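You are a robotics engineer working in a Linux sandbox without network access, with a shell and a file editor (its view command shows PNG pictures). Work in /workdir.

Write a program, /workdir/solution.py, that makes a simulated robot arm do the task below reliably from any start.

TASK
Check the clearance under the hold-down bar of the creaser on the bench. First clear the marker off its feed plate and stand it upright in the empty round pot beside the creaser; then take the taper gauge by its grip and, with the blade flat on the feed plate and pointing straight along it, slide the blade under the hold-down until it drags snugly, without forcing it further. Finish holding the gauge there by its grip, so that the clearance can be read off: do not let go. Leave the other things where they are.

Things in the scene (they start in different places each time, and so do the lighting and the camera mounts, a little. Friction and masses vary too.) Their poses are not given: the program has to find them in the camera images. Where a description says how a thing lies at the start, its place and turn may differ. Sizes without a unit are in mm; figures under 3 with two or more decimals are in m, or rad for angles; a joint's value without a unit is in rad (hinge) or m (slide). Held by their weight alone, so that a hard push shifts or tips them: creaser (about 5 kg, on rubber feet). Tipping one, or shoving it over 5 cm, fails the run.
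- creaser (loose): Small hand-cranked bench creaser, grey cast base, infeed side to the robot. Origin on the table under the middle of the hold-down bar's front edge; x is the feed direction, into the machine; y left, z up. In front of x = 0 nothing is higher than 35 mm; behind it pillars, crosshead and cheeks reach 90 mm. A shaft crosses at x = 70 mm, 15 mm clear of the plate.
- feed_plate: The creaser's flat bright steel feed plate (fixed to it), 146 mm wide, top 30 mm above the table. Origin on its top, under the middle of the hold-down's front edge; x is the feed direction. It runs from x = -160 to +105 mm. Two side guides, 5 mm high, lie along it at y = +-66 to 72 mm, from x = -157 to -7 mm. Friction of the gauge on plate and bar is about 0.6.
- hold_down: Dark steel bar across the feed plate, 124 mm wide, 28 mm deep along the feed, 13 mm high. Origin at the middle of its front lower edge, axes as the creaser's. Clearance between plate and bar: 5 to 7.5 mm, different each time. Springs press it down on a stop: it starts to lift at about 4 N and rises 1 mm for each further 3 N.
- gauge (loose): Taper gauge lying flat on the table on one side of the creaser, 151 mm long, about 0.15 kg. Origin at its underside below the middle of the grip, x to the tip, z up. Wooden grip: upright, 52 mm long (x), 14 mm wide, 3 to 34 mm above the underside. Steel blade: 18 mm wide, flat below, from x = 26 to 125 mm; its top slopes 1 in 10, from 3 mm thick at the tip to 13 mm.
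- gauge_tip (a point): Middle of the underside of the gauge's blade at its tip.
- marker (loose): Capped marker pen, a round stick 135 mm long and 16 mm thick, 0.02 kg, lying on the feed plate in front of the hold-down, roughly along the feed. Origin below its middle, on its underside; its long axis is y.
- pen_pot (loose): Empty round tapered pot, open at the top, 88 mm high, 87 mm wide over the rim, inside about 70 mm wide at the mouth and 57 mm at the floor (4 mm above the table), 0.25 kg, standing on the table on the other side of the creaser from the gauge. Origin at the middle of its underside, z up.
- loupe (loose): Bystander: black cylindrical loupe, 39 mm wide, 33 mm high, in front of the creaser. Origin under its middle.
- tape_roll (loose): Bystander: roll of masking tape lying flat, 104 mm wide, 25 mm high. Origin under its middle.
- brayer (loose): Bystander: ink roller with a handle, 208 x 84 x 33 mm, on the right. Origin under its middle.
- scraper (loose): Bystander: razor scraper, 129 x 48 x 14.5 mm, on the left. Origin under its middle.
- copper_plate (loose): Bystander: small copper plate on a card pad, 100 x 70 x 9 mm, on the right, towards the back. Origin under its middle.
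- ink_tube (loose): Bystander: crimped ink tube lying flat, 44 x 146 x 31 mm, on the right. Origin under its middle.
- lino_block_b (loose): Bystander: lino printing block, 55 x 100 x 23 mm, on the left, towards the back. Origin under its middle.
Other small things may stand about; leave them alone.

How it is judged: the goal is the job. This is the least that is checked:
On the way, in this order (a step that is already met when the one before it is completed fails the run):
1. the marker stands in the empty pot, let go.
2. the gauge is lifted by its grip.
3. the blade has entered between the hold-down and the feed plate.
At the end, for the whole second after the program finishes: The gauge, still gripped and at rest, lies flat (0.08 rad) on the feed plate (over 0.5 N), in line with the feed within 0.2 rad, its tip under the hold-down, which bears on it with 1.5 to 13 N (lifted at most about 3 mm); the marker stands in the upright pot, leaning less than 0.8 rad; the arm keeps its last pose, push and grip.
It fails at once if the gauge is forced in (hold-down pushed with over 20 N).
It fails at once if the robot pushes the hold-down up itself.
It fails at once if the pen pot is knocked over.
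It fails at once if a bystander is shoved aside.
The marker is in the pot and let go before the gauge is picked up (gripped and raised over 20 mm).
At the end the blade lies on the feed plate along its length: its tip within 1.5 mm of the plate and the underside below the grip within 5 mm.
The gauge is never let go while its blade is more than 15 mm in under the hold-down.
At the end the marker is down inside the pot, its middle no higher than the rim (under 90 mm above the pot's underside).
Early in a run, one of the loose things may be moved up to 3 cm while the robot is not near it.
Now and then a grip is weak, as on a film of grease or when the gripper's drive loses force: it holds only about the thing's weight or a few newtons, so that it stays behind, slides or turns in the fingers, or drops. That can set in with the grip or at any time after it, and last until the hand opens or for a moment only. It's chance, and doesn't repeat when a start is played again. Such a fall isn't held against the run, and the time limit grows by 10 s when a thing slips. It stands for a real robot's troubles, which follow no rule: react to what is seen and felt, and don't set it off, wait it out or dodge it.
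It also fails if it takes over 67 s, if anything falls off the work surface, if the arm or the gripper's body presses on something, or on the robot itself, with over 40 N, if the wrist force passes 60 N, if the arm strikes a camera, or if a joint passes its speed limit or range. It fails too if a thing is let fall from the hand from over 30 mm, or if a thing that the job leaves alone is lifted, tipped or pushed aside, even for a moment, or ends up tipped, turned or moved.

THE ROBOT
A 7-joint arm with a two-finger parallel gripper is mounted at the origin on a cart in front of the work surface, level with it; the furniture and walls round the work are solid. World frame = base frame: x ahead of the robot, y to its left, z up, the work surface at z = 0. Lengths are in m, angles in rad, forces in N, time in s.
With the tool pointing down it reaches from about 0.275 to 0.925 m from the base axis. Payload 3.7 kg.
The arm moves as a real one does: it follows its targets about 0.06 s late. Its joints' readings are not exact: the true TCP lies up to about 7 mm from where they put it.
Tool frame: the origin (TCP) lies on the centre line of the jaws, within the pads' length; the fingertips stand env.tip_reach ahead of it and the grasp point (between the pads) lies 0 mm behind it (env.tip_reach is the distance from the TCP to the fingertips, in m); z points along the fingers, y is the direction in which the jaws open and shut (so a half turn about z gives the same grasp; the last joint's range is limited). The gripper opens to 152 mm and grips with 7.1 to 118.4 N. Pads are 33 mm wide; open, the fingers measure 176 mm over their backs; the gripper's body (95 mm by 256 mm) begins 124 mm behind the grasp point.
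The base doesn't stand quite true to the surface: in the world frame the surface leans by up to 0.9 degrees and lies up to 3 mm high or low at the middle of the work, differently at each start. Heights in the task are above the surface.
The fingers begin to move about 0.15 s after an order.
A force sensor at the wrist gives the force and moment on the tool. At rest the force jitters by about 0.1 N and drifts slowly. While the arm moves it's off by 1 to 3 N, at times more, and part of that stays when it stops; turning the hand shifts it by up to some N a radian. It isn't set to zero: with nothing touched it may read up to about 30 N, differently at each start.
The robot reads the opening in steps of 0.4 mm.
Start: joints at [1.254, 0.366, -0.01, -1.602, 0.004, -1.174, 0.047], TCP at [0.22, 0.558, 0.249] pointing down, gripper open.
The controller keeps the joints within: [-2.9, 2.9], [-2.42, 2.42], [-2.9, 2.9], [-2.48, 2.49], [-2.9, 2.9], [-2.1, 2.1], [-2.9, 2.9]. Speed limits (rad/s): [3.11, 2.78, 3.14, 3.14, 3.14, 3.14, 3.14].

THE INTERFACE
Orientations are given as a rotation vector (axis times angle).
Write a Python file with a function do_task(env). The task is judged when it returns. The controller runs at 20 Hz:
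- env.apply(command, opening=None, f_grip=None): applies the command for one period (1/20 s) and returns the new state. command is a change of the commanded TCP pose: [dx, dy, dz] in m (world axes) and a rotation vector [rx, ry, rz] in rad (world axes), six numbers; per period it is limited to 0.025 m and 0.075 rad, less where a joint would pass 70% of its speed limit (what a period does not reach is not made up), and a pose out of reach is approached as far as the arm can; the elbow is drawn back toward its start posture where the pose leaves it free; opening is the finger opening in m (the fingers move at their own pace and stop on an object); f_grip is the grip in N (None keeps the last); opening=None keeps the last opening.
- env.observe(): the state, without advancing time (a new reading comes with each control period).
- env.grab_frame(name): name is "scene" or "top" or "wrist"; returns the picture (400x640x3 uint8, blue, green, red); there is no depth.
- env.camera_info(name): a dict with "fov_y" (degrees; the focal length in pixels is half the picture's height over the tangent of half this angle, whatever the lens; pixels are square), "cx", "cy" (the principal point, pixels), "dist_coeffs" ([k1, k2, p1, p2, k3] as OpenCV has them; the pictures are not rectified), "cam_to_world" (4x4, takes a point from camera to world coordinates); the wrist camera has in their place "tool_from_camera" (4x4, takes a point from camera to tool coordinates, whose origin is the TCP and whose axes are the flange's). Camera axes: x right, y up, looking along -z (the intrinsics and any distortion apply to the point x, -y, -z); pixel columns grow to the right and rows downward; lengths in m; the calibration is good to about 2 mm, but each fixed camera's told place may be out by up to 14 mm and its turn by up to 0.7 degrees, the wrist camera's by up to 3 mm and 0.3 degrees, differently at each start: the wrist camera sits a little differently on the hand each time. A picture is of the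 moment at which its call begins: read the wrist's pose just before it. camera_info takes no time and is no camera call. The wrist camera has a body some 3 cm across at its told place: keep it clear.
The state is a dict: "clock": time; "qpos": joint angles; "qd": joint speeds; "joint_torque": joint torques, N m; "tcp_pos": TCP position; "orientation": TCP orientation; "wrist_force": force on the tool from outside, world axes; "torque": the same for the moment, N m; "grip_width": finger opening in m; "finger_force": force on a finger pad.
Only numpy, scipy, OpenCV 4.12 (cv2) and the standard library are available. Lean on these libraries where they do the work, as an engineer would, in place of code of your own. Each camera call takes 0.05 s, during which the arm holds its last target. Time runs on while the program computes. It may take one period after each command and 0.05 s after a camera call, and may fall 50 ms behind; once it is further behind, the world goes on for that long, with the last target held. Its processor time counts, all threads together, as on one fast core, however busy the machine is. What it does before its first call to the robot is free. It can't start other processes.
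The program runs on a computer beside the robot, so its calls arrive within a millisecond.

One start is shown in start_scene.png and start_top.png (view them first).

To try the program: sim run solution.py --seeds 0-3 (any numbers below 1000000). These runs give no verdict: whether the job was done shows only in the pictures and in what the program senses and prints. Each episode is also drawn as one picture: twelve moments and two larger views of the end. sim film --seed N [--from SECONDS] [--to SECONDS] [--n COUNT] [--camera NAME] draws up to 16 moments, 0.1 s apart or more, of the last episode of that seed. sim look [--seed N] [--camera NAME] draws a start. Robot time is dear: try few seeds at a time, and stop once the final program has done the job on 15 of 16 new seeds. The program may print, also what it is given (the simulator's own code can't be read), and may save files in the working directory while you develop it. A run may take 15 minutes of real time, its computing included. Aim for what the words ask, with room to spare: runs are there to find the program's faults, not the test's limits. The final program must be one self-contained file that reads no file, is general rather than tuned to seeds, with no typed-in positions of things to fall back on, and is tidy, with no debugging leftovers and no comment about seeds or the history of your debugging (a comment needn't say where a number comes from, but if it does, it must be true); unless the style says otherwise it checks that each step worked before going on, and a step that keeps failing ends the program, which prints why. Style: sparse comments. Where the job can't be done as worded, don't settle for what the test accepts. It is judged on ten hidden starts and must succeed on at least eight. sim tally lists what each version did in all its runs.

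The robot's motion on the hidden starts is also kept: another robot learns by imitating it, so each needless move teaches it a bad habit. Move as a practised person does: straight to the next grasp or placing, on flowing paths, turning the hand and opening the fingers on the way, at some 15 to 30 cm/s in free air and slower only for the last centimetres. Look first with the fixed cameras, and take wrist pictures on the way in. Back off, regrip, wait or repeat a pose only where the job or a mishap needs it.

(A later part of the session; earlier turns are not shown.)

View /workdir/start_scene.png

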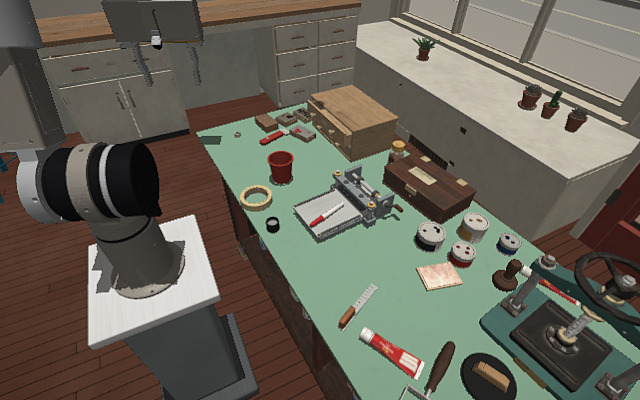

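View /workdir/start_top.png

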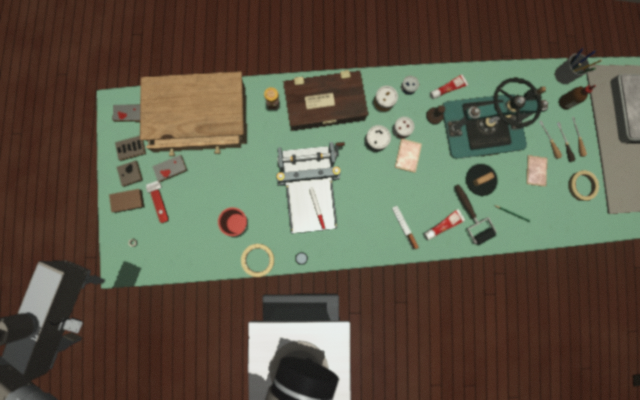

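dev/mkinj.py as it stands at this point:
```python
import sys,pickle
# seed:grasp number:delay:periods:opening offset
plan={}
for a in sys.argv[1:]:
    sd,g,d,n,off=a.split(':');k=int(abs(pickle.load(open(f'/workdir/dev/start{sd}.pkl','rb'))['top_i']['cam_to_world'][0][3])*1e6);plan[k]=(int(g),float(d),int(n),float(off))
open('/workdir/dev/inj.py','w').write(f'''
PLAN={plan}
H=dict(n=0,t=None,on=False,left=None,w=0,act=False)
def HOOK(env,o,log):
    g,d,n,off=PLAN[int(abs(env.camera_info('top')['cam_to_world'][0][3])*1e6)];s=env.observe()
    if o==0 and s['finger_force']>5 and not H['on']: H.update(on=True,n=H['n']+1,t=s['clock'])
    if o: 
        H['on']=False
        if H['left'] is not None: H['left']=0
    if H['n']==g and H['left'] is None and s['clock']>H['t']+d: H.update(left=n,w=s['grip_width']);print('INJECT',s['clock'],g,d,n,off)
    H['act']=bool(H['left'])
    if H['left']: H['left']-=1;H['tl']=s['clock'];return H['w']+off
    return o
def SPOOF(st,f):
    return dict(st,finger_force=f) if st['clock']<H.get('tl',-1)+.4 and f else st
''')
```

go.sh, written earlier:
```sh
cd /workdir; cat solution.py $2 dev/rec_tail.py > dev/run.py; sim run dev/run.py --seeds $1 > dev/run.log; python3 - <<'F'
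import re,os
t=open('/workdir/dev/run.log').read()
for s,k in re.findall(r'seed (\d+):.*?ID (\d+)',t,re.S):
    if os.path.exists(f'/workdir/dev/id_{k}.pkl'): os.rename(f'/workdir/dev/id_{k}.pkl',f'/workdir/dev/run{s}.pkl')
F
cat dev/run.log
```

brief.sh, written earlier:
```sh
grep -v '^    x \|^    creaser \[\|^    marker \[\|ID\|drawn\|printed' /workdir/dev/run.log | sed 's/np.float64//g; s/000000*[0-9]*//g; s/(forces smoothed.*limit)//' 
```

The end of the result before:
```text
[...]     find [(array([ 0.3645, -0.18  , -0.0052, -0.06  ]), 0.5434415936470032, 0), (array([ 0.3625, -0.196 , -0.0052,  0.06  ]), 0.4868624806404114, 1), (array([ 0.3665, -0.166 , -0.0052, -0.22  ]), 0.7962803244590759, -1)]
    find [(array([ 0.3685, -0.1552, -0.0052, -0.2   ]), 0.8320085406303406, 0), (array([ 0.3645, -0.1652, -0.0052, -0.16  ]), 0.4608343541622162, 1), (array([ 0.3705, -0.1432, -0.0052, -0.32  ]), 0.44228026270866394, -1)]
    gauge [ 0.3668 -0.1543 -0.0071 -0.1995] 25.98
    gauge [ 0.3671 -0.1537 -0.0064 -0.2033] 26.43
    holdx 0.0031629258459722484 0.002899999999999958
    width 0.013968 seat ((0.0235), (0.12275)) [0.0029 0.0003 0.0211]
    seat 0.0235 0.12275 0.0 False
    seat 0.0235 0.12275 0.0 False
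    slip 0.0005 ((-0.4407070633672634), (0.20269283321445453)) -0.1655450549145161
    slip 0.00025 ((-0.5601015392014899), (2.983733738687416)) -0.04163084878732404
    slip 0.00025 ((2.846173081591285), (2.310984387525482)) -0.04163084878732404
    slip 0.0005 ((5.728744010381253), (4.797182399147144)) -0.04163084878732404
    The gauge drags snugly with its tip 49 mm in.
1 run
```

```bash
cd /workdir && python3 dev/mkinj.py 12:2:1.8:6:0.004 13:1:2.0:6:0.004 14:1:0.8:2:0.0012 15:2:0.7:2:0.0012 && bash dev/go.sh 12-15 dev/inj.py >/dev/null; bash dev/brief.sh | grep -v "dz\|holdx" | cut -c1-220; grep dz dev/run.log | sort -k3 -n | awk '{print $2,$3}' | (head -4; echo; tail -4)
```

```text
seed 12: ran (26.82 s, 0.57 s of it while the program computed)
  peaks : {'wrist_N': 28.12, 'joint_speed': 0.44}
    pot [ 0.4868 -0.3338  0.0046  1.7986] 4.08
    width 0.012804 [ 0.0003  0.0004  0.0009 -0.      0.0018]
    in hand 0.18 0.11
    pot [ 0.4885 -0.3335  0.0037  1.1715] 6.28
    in hand 0.18 0.11
    pot [ 0.4887 -0.3327  0.0044  1.2272] 6.83
    in hand 0.18 0.11
    pot [ 0.4892 -0.3328  0.004   1.4894] 7.38
    gauge [0.4194 0.3807 0.0001 0.4716] 11.72
    gauge [ 0.4151  0.3827 -0.005   0.4503] 12.38
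    width 0.013968 seat ((0.023), (0.122)) [0.0034 0.0003 0.023 ]
    seat 0.02275 0.122 0.0 False
    seat 0.023 0.15975 0.0 False
    seat 0.023 0.126 0.0 False
    INJECT 15.425 2 1.8 6 0.004
    At 16.0 s: the gauge is not in the fingers.
    find [(array([ 0.345 ,  0.0012, -0.005 ,  0.4   ]), 0.39162373542785645, 0), (array([ 0.341 ,  0.0172, -0.005 ,  3.    ]), 0.3583586812019348, 1), (array([ 0.337 ,  0.0212, -0.005 ,  0.2   ]), 0.4778733253479004, -1)
    find [ 0.3612 -0.0072  0.0311  0.276 ] 0.5672239661216736
    gauge [ 0.3614 -0.0097  0.0311  0.1989] 17.51
    gauge [ 0.3616 -0.0052  0.0311  0.2475] 18.21
    width 0.000388 seat ((-0.024), (0.13075)) [0.0152 0.0004 0.0225]
    At 20.5 s: the fingers are not on the gauge's grip.
    gauge [ 0.3667 -0.0027  0.0312  0.1484] 21.01
    gauge [ 0.3668 -0.0027  0.0312  0.1455] 21.11
    touch 2.963197303135906e-05
    width 0.000388 seat ((-0.024), (0.15975)) [0.0165 0.001  0.0241]
    At 22.7 s: the fingers are not on the gauge's grip.
    gauge None 23.26
    find [(array([ 0.4229,  0.0206, -0.005 , -2.8   ]), 0.28661414980888367, 0), (array([ 0.2789, -0.1474, -0.005 , -1.4   ]), 0.2830524742603302, 1), (array([ 0.2469,  0.1206, -0.005 ,  1.8   ]), 0.2340724766254425, -1)
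    find [ 0.3632 -0.0532  0.0311  1.076 ] 0.16239707171916962
    find [(array([ 0.4189,  0.0006, -0.005 , -2.8   ]), 0.30500680208206177, 0), (array([ 0.3069, -0.0314, -0.005 ,  1.7   ]), 0.2294662743806839, 1), (array([ 0.2789, -0.0434, -0.005 ,  0.4   ]), 0.22072313725948334, -1
    find [ 0.5352 -0.1252  0.0311  0.376 ] 0.1233840361237526
    Stopped: cannot find the gauge.
seed 13: ran (29.08 s, 0.33 s of it while the program computed)
  peaks : {'wrist_N': 9.61, 'joint_speed': 0.46}
    pot [ 0.5291 -0.2323  0.0086  2.302 ] 4.03
    width 0.01358 [-0.      0.001   0.0003 -0.0046  0.0006]
    in hand 0.22 0.11
    pot [ 0.5346 -0.2381 -0.0005  1.071 ] 6.23
    INJECT 6.3833 1 2.0 6 0.004
    in hand 1.58 0.098
    pot [ 0.5353 -0.2375 -0.0008  1.2364] 6.78
    At 6.9 s: the marker is not in the fingers.
    pot [ 0.5341 -0.2373 -0.0014  0.8338] 8.38
    find [ 0.4881 -0.2265 -0.0018 -2.0416] 0.4117569327354431
    find [ 0.408  -0.2193 -0.0018  0.7   ] 0.8083471655845642
    marker None 8.68
    redo True False [-0.0132 -0.0066 -0.      0.0176  0.    ]
    creaser None 10.23
    pot [ 0.534  -0.2367 -0.0019  2.4659] 12.48
    width 0.011252 [ 0.0001  0.0006  0.0005 -0.0314 -0.1504]
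    in hand 0.22 0.112
    pot [ 0.5345 -0.2374 -0.0017  1.4611] 14.23
    in hand 0.22 0.111
    pot [ 0.5355 -0.2376 -0.0013  1.3838] 14.78
    in hand 0.22 0.112
    pot [ 0.5362 -0.2361 -0.0005  1.5521] 15.33
    gauge [0.415  0.1976 0.0003 0.5238] 19.03
    gauge [ 0.4137  0.1969 -0.0003  0.5247] 19.63
    width 0.013968 seat ((0.023), (0.12675)) [0.0034 0.0005 0.0227]
    seat 0.023 0.12675 0.0 False
    seat 0.023 0.127 0.0 False
    slip 0.00025 ((0.0584407593678945), (0.2265428556659641)) 0.26352618209605094
    slip 0.00025 ((0.44301485307870514), (0.15971666412747387)) 0.26352618209605094
    slip 0.00025 ((7.230749309166666), (2.2593911461927245)) 0.26352618209605094
    slip 0.00025 ((7.898591101973356), (3.0732371244209613)) 0.26352618209605094
    The gauge drags snugly with its tip 44 mm in.
seed 14: ran (25.23 s, 0.33 s of it while the program computed)
  peaks : {'wrist_N': 18.93, 'joint_speed': 0.3}
    pot [ 0.5517 -0.2251  0.      2.0994] 3.78
    width 0.013968 [ 0.0001  0.0012  0.0003 -0.0036  0.0016]
    INJECT 4.9333 1 0.8 2 0.0012
    At 5.3 s: the marker is not in the fingers.
    pot [ 0.5524 -0.2263 -0.0008  1.6001] 6.58
    find [ 0.516  -0.1731 -0.0037  0.8   ] 0.7320167422294617
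    bump 0.03741013961844461
    bump 0.03254788162290939
    bump 0.03256942572996174
    At 12.0 s: cannot line up with the marker.
    bump 0.03039242135619133
    bump 0.030141411433766738
    bump 0.027838983199658468
    At 17.3 s: cannot line up with the marker.
    bump 0.025732437483524384
    bump 0.014038731170415528
    bump 0.014020880703178668
    At 23.8 s: cannot line up with the marker.
    Stopped: cannot line up with the marker, after 4 tries.
seed 15: ran (26.86 s, 0.36 s of it while the program computed)
  peaks : {'wrist_N': 14.36, 'joint_speed': 0.48}
    pot None 3.73
    width 0.013968 [0.0003 0.0005 0.0008 0.0003 0.0017]
    in hand 0.22 0.112
    pot [ 0.3993 -0.3597 -0.0046  0.9949] 5.92
    in hand 0.22 0.112
    pot [ 0.3999 -0.3584 -0.0038  1.0531] 6.53
    in hand 0.22 0.112
    pot [ 0.4003 -0.3611 -0.0045  1.1676] 7.08
    gauge [0.3998 0.3277 0.0007 0.1275] 11.28
    gauge [ 0.399   0.3243 -0.0031  0.1318] 11.93
    width 0.013968 seat ((0.02275), (0.1225)) [0.0036 0.0003 0.0228]
    seat 0.02275 0.1225 0.0 False
    INJECT 13.775 2 0.7 2 0.0012
    At 14.1 s: the gauge is not in the fingers.
    find [(array([ 0.403 ,  0.2274, -0.0031,  0.1   ]), 0.6189926862716675, 0), (array([ 0.399 ,  0.2194, -0.0031,  0.1   ]), 0.37305527925491333, 1), (array([ 0.399 ,  0.2474, -0.0031, -0.1   ]), 0.354505330324173, -1)]
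    find [(array([ 0.399 ,  0.2294, -0.0031,  0.08  ]), 0.8090959787368774, 0), (array([ 0.399 ,  0.2174, -0.0031,  0.16  ]), 0.4189492166042328, 1), (array([ 0.397 ,  0.2414, -0.0031,  0.    ]), 0.4200003147125244, -1)]
    gauge [ 0.3993  0.2294 -0.0021  0.067 ] 16.26
    gauge [ 0.3994  0.2296 -0.0035  0.0652] 16.61
    width 0.013968 seat ((0.0235), (0.12325)) [0.0029 0.0004 0.0224]
    seat 0.0235 0.12325 0.0 False
    seat 0.0235 0.1235 0.0 False
    slip 0.0 ((-0.5912688079480272), (-0.049932869505783906)) -0.1027041177197856
    slip 0.0 ((-0.038331836445951034), (-0.026290414527211148)) -0.1027041177197856
    slip 0.00025 ((4.876960396444173), (2.4244990921332983)) -0.1027041177197856
    slip 0.0005 ((9.036769147030844), (1.2397123788882656)) -0.1027041177197856
    The gauge drags snugly with its tip 49 mm in.
4 run
gauge -0.0052
pot -0.0032
pot -0.003
pot -0.0027
```

```bash
cd /workdir && python3 - <<'EOF'
import pickle,cv2,numpy as np
o=[]
for k,t0,t1 in((12,15.5,24),(14,5,13),(13,8,13)):
    log,pics=pickle.load(open(f'dev/run{k}.pkl','rb'))
    for n,s,im,i in pics[1:]:
        if t0<s['clock']<t1 and n=='wrist':
            im=im[:300].copy();cv2.putText(im,'%d %.2f'%(k,s['clock']),(5,292),0,.6,(255,255,255),2);o.append(im)
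o=o[:21]
while len(o)%3:o.append(o[0]*0)
cv2.imwrite('dev/m.png',np.vstack([np.hstack(o[i:i+3]) for i in range(0,len(o),3)]))
EOF
grep dz dev/run.log | awk '{print $2,$3}' | sort -g -k2 | tail -4; grep -A30 'seed 13' dev/run.log | head -40
```

View /workdir/dev/m.png

```text
pot 0.0042
pot 0.0044
gauge 0.0057
pot 0.0104
seed 13: ran (29.08 s, 0.33 s of it while the program computed)
  peaks (forces smoothed over 0.04 s; joint_speed as a share of its limit): {'wrist_N': 9.61, 'joint_speed': 0.46}
  printed:
    dz creaser 0.0001
    creaser [ 0.6171 -0.02    0.0001 -0.0888] 2.33
    dz marker -0.0
    marker [ 0.4503  0.0288  0.03   -0.331 ] 2.33
    dz creaser -0.0018
    creaser [ 0.6157 -0.0187 -0.0018 -0.0907] 3.03
    dz marker -0.0
    marker [ 0.4492  0.0317  0.0282 -0.3422] 3.03
    dz pot 0.0104
    pot [ 0.5291 -0.2323  0.0086  2.302 ] 4.03
    width 0.01358 [-0.      0.001   0.0003 -0.0046  0.0006]
    in hand 0.22 0.11
    dz pot 0.0013
    pot [ 0.5346 -0.2381 -0.0005  1.071 ] 6.23
    INJECT 6.3833 1 2.0 6 0.004
    in hand 1.58 0.098
    dz pot 0.001
    pot [ 0.5353 -0.2375 -0.0008  1.2364] 6.78
    At 6.9 s: the marker is not in the fingers.
    dz pot 0.0003
    pot [ 0.5341 -0.2373 -0.0014  0.8338] 8.38
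    find [ 0.4881 -0.2265 -0.0018 -2.0416] 0.4117569327354431
    find [ 0.408  -0.2193 -0.0018  0.7   ] 0.8083471655845642
    dz creaser 0.0031
    creaser [ 0.6198 -0.016   0.0013 -0.0923] 8.68
    marker None 8.68
    dz creaser 0.0
    creaser [ 0.6118 -0.028   0.0013 -0.1423] 9.63
--
seed 13 drawn, picture: /workdir/pics/film_45_13.png
seed 14 drawn, picture: /workdir/pics/film_45_14.png
seed 15 drawn, picture: /workdir/pics/film_45_15.png
4 run
```

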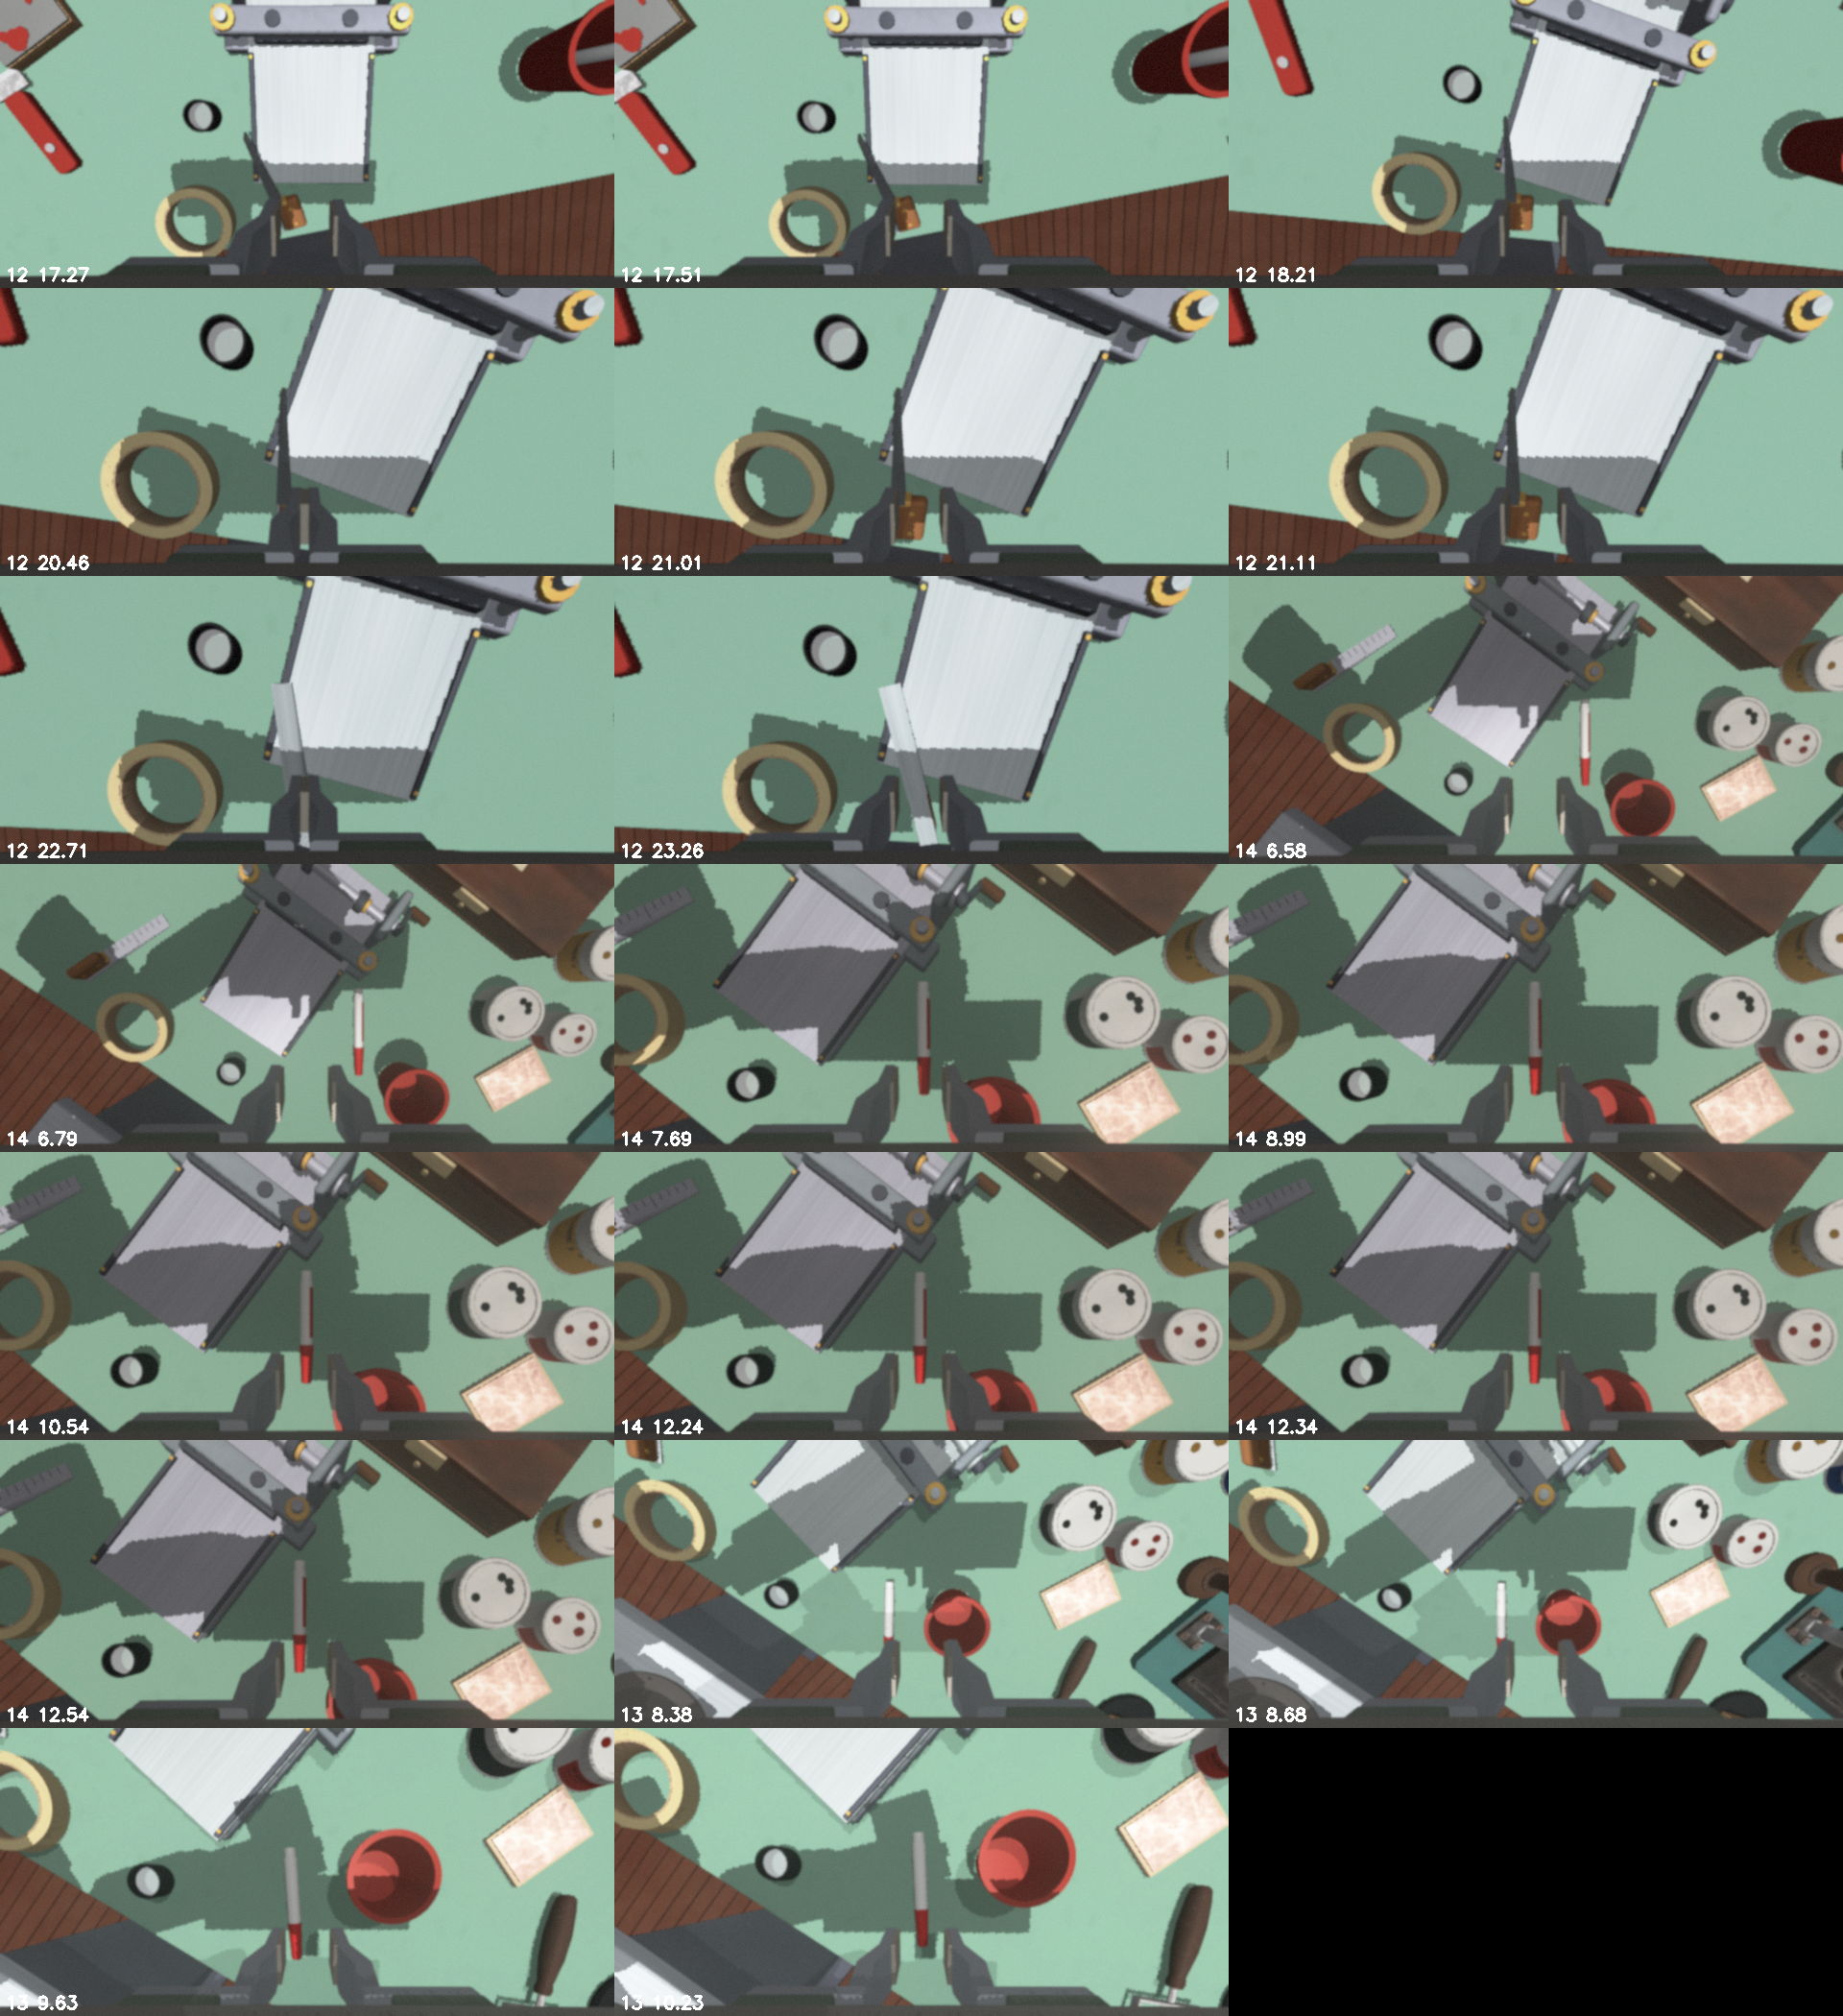

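```bash
cd /workdir && python3 - <<'EOF'
import pickle,numpy as np
from scipy.spatial.transform import Rotation as R
np.set_printoptions(precision=3,suppress=True,linewidth=200)
log,pics=pickle.load(open('dev/run13.pkl','rb'))
S=R.from_rotvec(log[0]['orientation'])
for j,l in enumerate(log):
    S=R.from_rotvec(l['cmd'][3:])*S
    e=(R.from_rotvec(l['orientation'])*S.inv()).magnitude()
    if 6<l['clock']<20 and j%4==0: print(round(l['clock'],2),l['tcp_pos'],np.array(l['qpos']),round(np.abs(l['qd']).max(),2),round(np.linalg.norm(l['cmd'][3:]),3),round(e,3))
print([ (round(l['clock'],2),round(np.linalg.norm(l['cmd'][3:]),3)) for l in log if np.linalg.norm(l['cmd'][3:])>.072])
EOF
```

```text
6.18 [ 0.498 -0.115  0.199] [ 0.118  0.542 -0.086 -1.622 -0.265 -1.397 -0.561] 0.61 0.052 0.069
6.43 [ 0.509 -0.137  0.21 ] [ 0.159  0.57  -0.081 -1.621 -0.394 -1.422 -0.637] 0.68 0.053 0.072
6.63 [ 0.515 -0.156  0.216] [ 0.213  0.589 -0.086 -1.668 -0.531 -1.409 -0.691] 0.71 0.053 0.067
6.88 [ 0.52  -0.178  0.222] [ 0.282  0.592 -0.118 -1.764 -0.679 -1.347 -0.724] 0.69 0.131 0.118
7.08 [ 0.525 -0.195  0.23 ] [ 0.168  0.452 -0.105 -1.799 -0.59  -1.197 -0.937] 0.66 0.021 0.195
7.28 [ 0.525 -0.196  0.232] [ 0.149  0.433 -0.104 -1.799 -0.567 -1.179 -0.971] 0.05 0.0 0.159
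7.48 [ 0.525 -0.193  0.228] [ 0.158  0.439 -0.11  -1.799 -0.56  -1.176 -0.976] 0.07 0.006 0.159
7.68 [ 0.524 -0.187  0.225] [ 0.141  0.441 -0.116 -1.77  -0.498 -1.185 -0.993] 0.55 0.041 0.175
7.88 [ 0.525 -0.188  0.225] [ 0.054  0.442 -0.116 -1.692 -0.351 -1.22  -1.013] 0.81 0.059 0.193
8.08 [ 0.524 -0.187  0.22 ] [-0.045  0.439 -0.116 -1.645 -0.195 -1.229 -1.01 ] 0.69 0.05 0.196
8.28 [ 0.521 -0.188  0.221] [-0.105  0.421 -0.12  -1.64  -0.102 -1.22  -0.994] 0.28 0.02 0.181
8.78 [ 0.526 -0.193  0.228] [-0.133  0.401 -0.12  -1.639 -0.068 -1.203 -0.984] 0.11 0.006 0.159
8.98 [ 0.513 -0.194  0.21 ] [-0.159  0.381 -0.124 -1.705 -0.036 -1.13  -1.01 ] 0.58 0.018 0.165
9.18 [ 0.48  -0.199  0.176] [-0.214  0.352 -0.135 -1.831  0.031 -1.001 -1.077] 0.6 0.017 0.167
9.38 [ 0.455 -0.202  0.147] [-0.272  0.338 -0.137 -1.927  0.095 -0.895 -1.153] 0.46 0.011 0.162
9.58 [ 0.44  -0.208  0.125] [-0.316  0.339 -0.137 -1.991  0.142 -0.812 -1.213] 0.37 0.006 0.155
9.83 [ 0.433 -0.206  0.106] [-0.338  0.356 -0.126 -2.023  0.163 -0.764 -1.242] 0.07 0.001 0.153
10.03 [ 0.425 -0.206  0.105] [-0.352  0.353 -0.121 -2.031  0.164 -0.77  -1.264] 0.19 0.003 0.159
10.23 [ 0.415 -0.21   0.118] [-0.372  0.321 -0.121 -2.037  0.164 -0.794 -1.287] 0.06 0.0 0.154
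10.48 [ 0.414 -0.211  0.107] [-0.377  0.333 -0.116 -2.052  0.165 -0.763 -1.298] 0.31 0.001 0.154
10.68 [ 0.413 -0.209  0.082] [-0.386  0.374 -0.105 -2.072  0.176 -0.71  -1.311] 0.22 0.0 0.157
10.88 [ 0.414 -0.209  0.066] [-0.393  0.401 -0.097 -2.085  0.185 -0.671 -1.32 ] 0.17 0.0 0.157
11.08 [ 0.414 -0.209  0.054] [-0.399  0.42  -0.09  -2.095  0.191 -0.641 -1.327] 0.13 0.0 0.157
11.28 [ 0.414 -0.209  0.044] [-0.404  0.436 -0.085 -2.102  0.195 -0.619 -1.332] 0.1 0.0 0.157
11.48 [ 0.414 -0.209  0.037] [-0.408  0.448 -0.08  -2.107  0.198 -0.601 -1.336] 0.08 0.0 0.156
11.68 [ 0.414 -0.209  0.031] [-0.411  0.457 -0.076 -2.111  0.2   -0.587 -1.338] 0.06 0.0 0.156
11.88 [ 0.414 -0.209  0.027] [-0.414  0.465 -0.073 -2.114  0.202 -0.577 -1.34 ] 0.04 0.0 0.156
12.08 [ 0.414 -0.209  0.023] [-0.416  0.471 -0.07  -2.116  0.203 -0.569 -1.342] 0.04 0.0 0.156
12.28 [ 0.414 -0.209  0.021] [-0.418  0.475 -0.068 -2.118  0.203 -0.563 -1.343] 0.03 0.0 0.156
12.48 [ 0.414 -0.209  0.019] [-0.419  0.478 -0.066 -2.119  0.204 -0.558 -1.343] 0.02 0.0 0.156
12.68 [ 0.414 -0.209  0.018] [-0.42   0.479 -0.065 -2.12   0.204 -0.557 -1.343] 0.0 0.0 0.156
12.88 [ 0.414 -0.209  0.018] [-0.421  0.479 -0.065 -2.12   0.204 -0.557 -1.343] 0.0 0.0 0.156
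13.08 [ 0.41  -0.205  0.023] [-0.421  0.47  -0.065 -2.12   0.204 -0.577 -1.337] 0.39 0.0 0.161
13.28 [ 0.408 -0.205  0.064] [-0.411  0.398 -0.078 -2.093  0.181 -0.681 -1.31 ] 0.65 0.0 0.163
13.48 [ 0.41  -0.206  0.12 ] [-0.398  0.311 -0.092 -2.043  0.155 -0.811 -1.278] 0.65 0.0 0.159
13.68 [ 0.411 -0.207  0.172] [-0.386  0.243 -0.097 -1.983  0.123 -0.937 -1.243] 0.54 0.016 0.149
13.88 [ 0.416 -0.214  0.201] [-0.33   0.233 -0.093 -1.924  0.022 -1.025 -1.169] 0.76 0.047 0.135
14.08 [ 0.431 -0.217  0.209] [-0.217  0.28  -0.069 -1.874 -0.159 -1.096 -1.061] 0.91 0.056 0.129
14.33 [ 0.449 -0.217  0.212] [-0.087  0.345 -0.056 -1.851 -0.345 -1.158 -0.966] 0.5 0.056 0.129
14.53 [ 0.467 -0.222  0.221] [ 0.019  0.393 -0.057 -1.85  -0.508 -1.199 -0.89 ] 0.85 0.056 0.122
14.73 [ 0.485 -0.225  0.227] [ 0.136  0.45  -0.077 -1.881 -0.677 -1.222 -0.804] 0.85 0.056 0.118
14.98 [ 0.501 -0.23   0.234] [ 0.247  0.51  -0.115 -1.94  -0.85  -1.231 -0.698] 0.88 0.056 0.121
15.18 [ 0.516 -0.234  0.238] [ 0.351  0.584 -0.167 -2.02  -1.03  -1.23  -0.563] 0.92 0.056 0.12
15.43 [ 0.528 -0.238  0.237] [ 0.439  0.684 -0.23  -2.106 -1.209 -1.234 -0.393] 0.52 0.033 0.131
15.63 [ 0.533 -0.241  0.222] [ 0.462  0.76  -0.252 -2.136 -1.283 -1.232 -0.279] 0.48 0.004 0.152
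15.83 [ 0.533 -0.241  0.177] [ 0.463  0.854 -0.252 -2.138 -1.301 -1.202 -0.188] 0.46 0.0 0.159
16.03 [ 0.53  -0.242  0.147] [ 0.463  0.918 -0.252 -2.137 -1.309 -1.182 -0.135] 0.2 0.0 0.161
16.23 [ 0.534 -0.241  0.132] [ 0.463  0.947 -0.252 -2.127 -1.315 -1.17  -0.111] 0.1 0.0 0.158
16.43 [ 0.536 -0.239  0.123] [ 0.466  0.963 -0.252 -2.121 -1.316 -1.162 -0.101] 0.06 0.0 0.154
16.63 [ 0.537 -0.237  0.12 ] [ 0.473  0.971 -0.258 -2.119 -1.316 -1.156 -0.097] 0.05 0.0 0.153
16.83 [ 0.538 -0.238  0.121] [ 0.478  0.973 -0.266 -2.118 -1.316 -1.152 -0.097] 0.03 0.0 0.156
17.03 [ 0.538 -0.237  0.122] [ 0.484  0.974 -0.271 -2.117 -1.311 -1.148 -0.101] 0.14 0.0 0.156
17.23 [ 0.531 -0.219  0.133] [ 0.522  0.955 -0.266 -2.113 -1.255 -1.173 -0.14 ] 0.43 0.002 0.162
17.48 [ 0.524 -0.173  0.151] [ 0.57   0.89  -0.224 -2.072 -1.126 -1.23  -0.238] 0.81 0.032 0.179
17.68 [ 0.516 -0.13   0.151] [ 0.571  0.83  -0.168 -1.981 -0.954 -1.283 -0.355] 0.83 0.039 0.185
17.88 [ 0.506 -0.089  0.148] [ 0.557  0.786 -0.126 -1.889 -0.796 -1.332 -0.432] 0.74 0.039 0.184
18.08 [ 0.495 -0.051  0.145] [ 0.539  0.751 -0.095 -1.809 -0.654 -1.373 -0.47 ] 0.68 0.039 0.185
18.28 [ 0.485 -0.012  0.142] [ 0.521  0.719 -0.074 -1.748 -0.524 -1.398 -0.477] 0.63 0.039 0.185
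18.48 [0.474 0.026 0.139] [ 0.507  0.684 -0.061 -1.709 -0.403 -1.403 -0.458] 0.58 0.039 0.186
18.68 [0.461 0.063 0.138] [ 0.499  0.644 -0.054 -1.695 -0.291 -1.39  -0.415] 0.54 0.039 0.194
18.88 [0.456 0.103 0.136] [ 0.497  0.598 -0.052 -1.696 -0.188 -1.342 -0.355] 0.49 0.039 0.185
19.13 [0.446 0.143 0.135] [ 0.502  0.539 -0.052 -1.733 -0.09  -1.264 -0.277] 0.28 0.042 0.174
19.33 [0.435 0.163 0.13 ] [ 0.506  0.482 -0.067 -1.8   -0.013 -1.162 -0.205] 0.58 0.043 0.185
19.53 [0.426 0.189 0.124] [ 0.538  0.425 -0.085 -1.879  0.049 -1.036 -0.116] 0.63 0.023 0.168
19.78 [0.423 0.203 0.096] [ 0.558  0.433 -0.088 -1.94   0.076 -0.912 -0.076] 0.61 0.003 0.144
19.98 [0.42  0.201 0.053] [ 0.558  0.496 -0.088 -1.976  0.086 -0.817 -0.078] 0.3 0.0 0.149
[(6.88, np.float64(0.131)), (6.93, np.float64(0.168)), (6.98, np.float64(0.084))]
```

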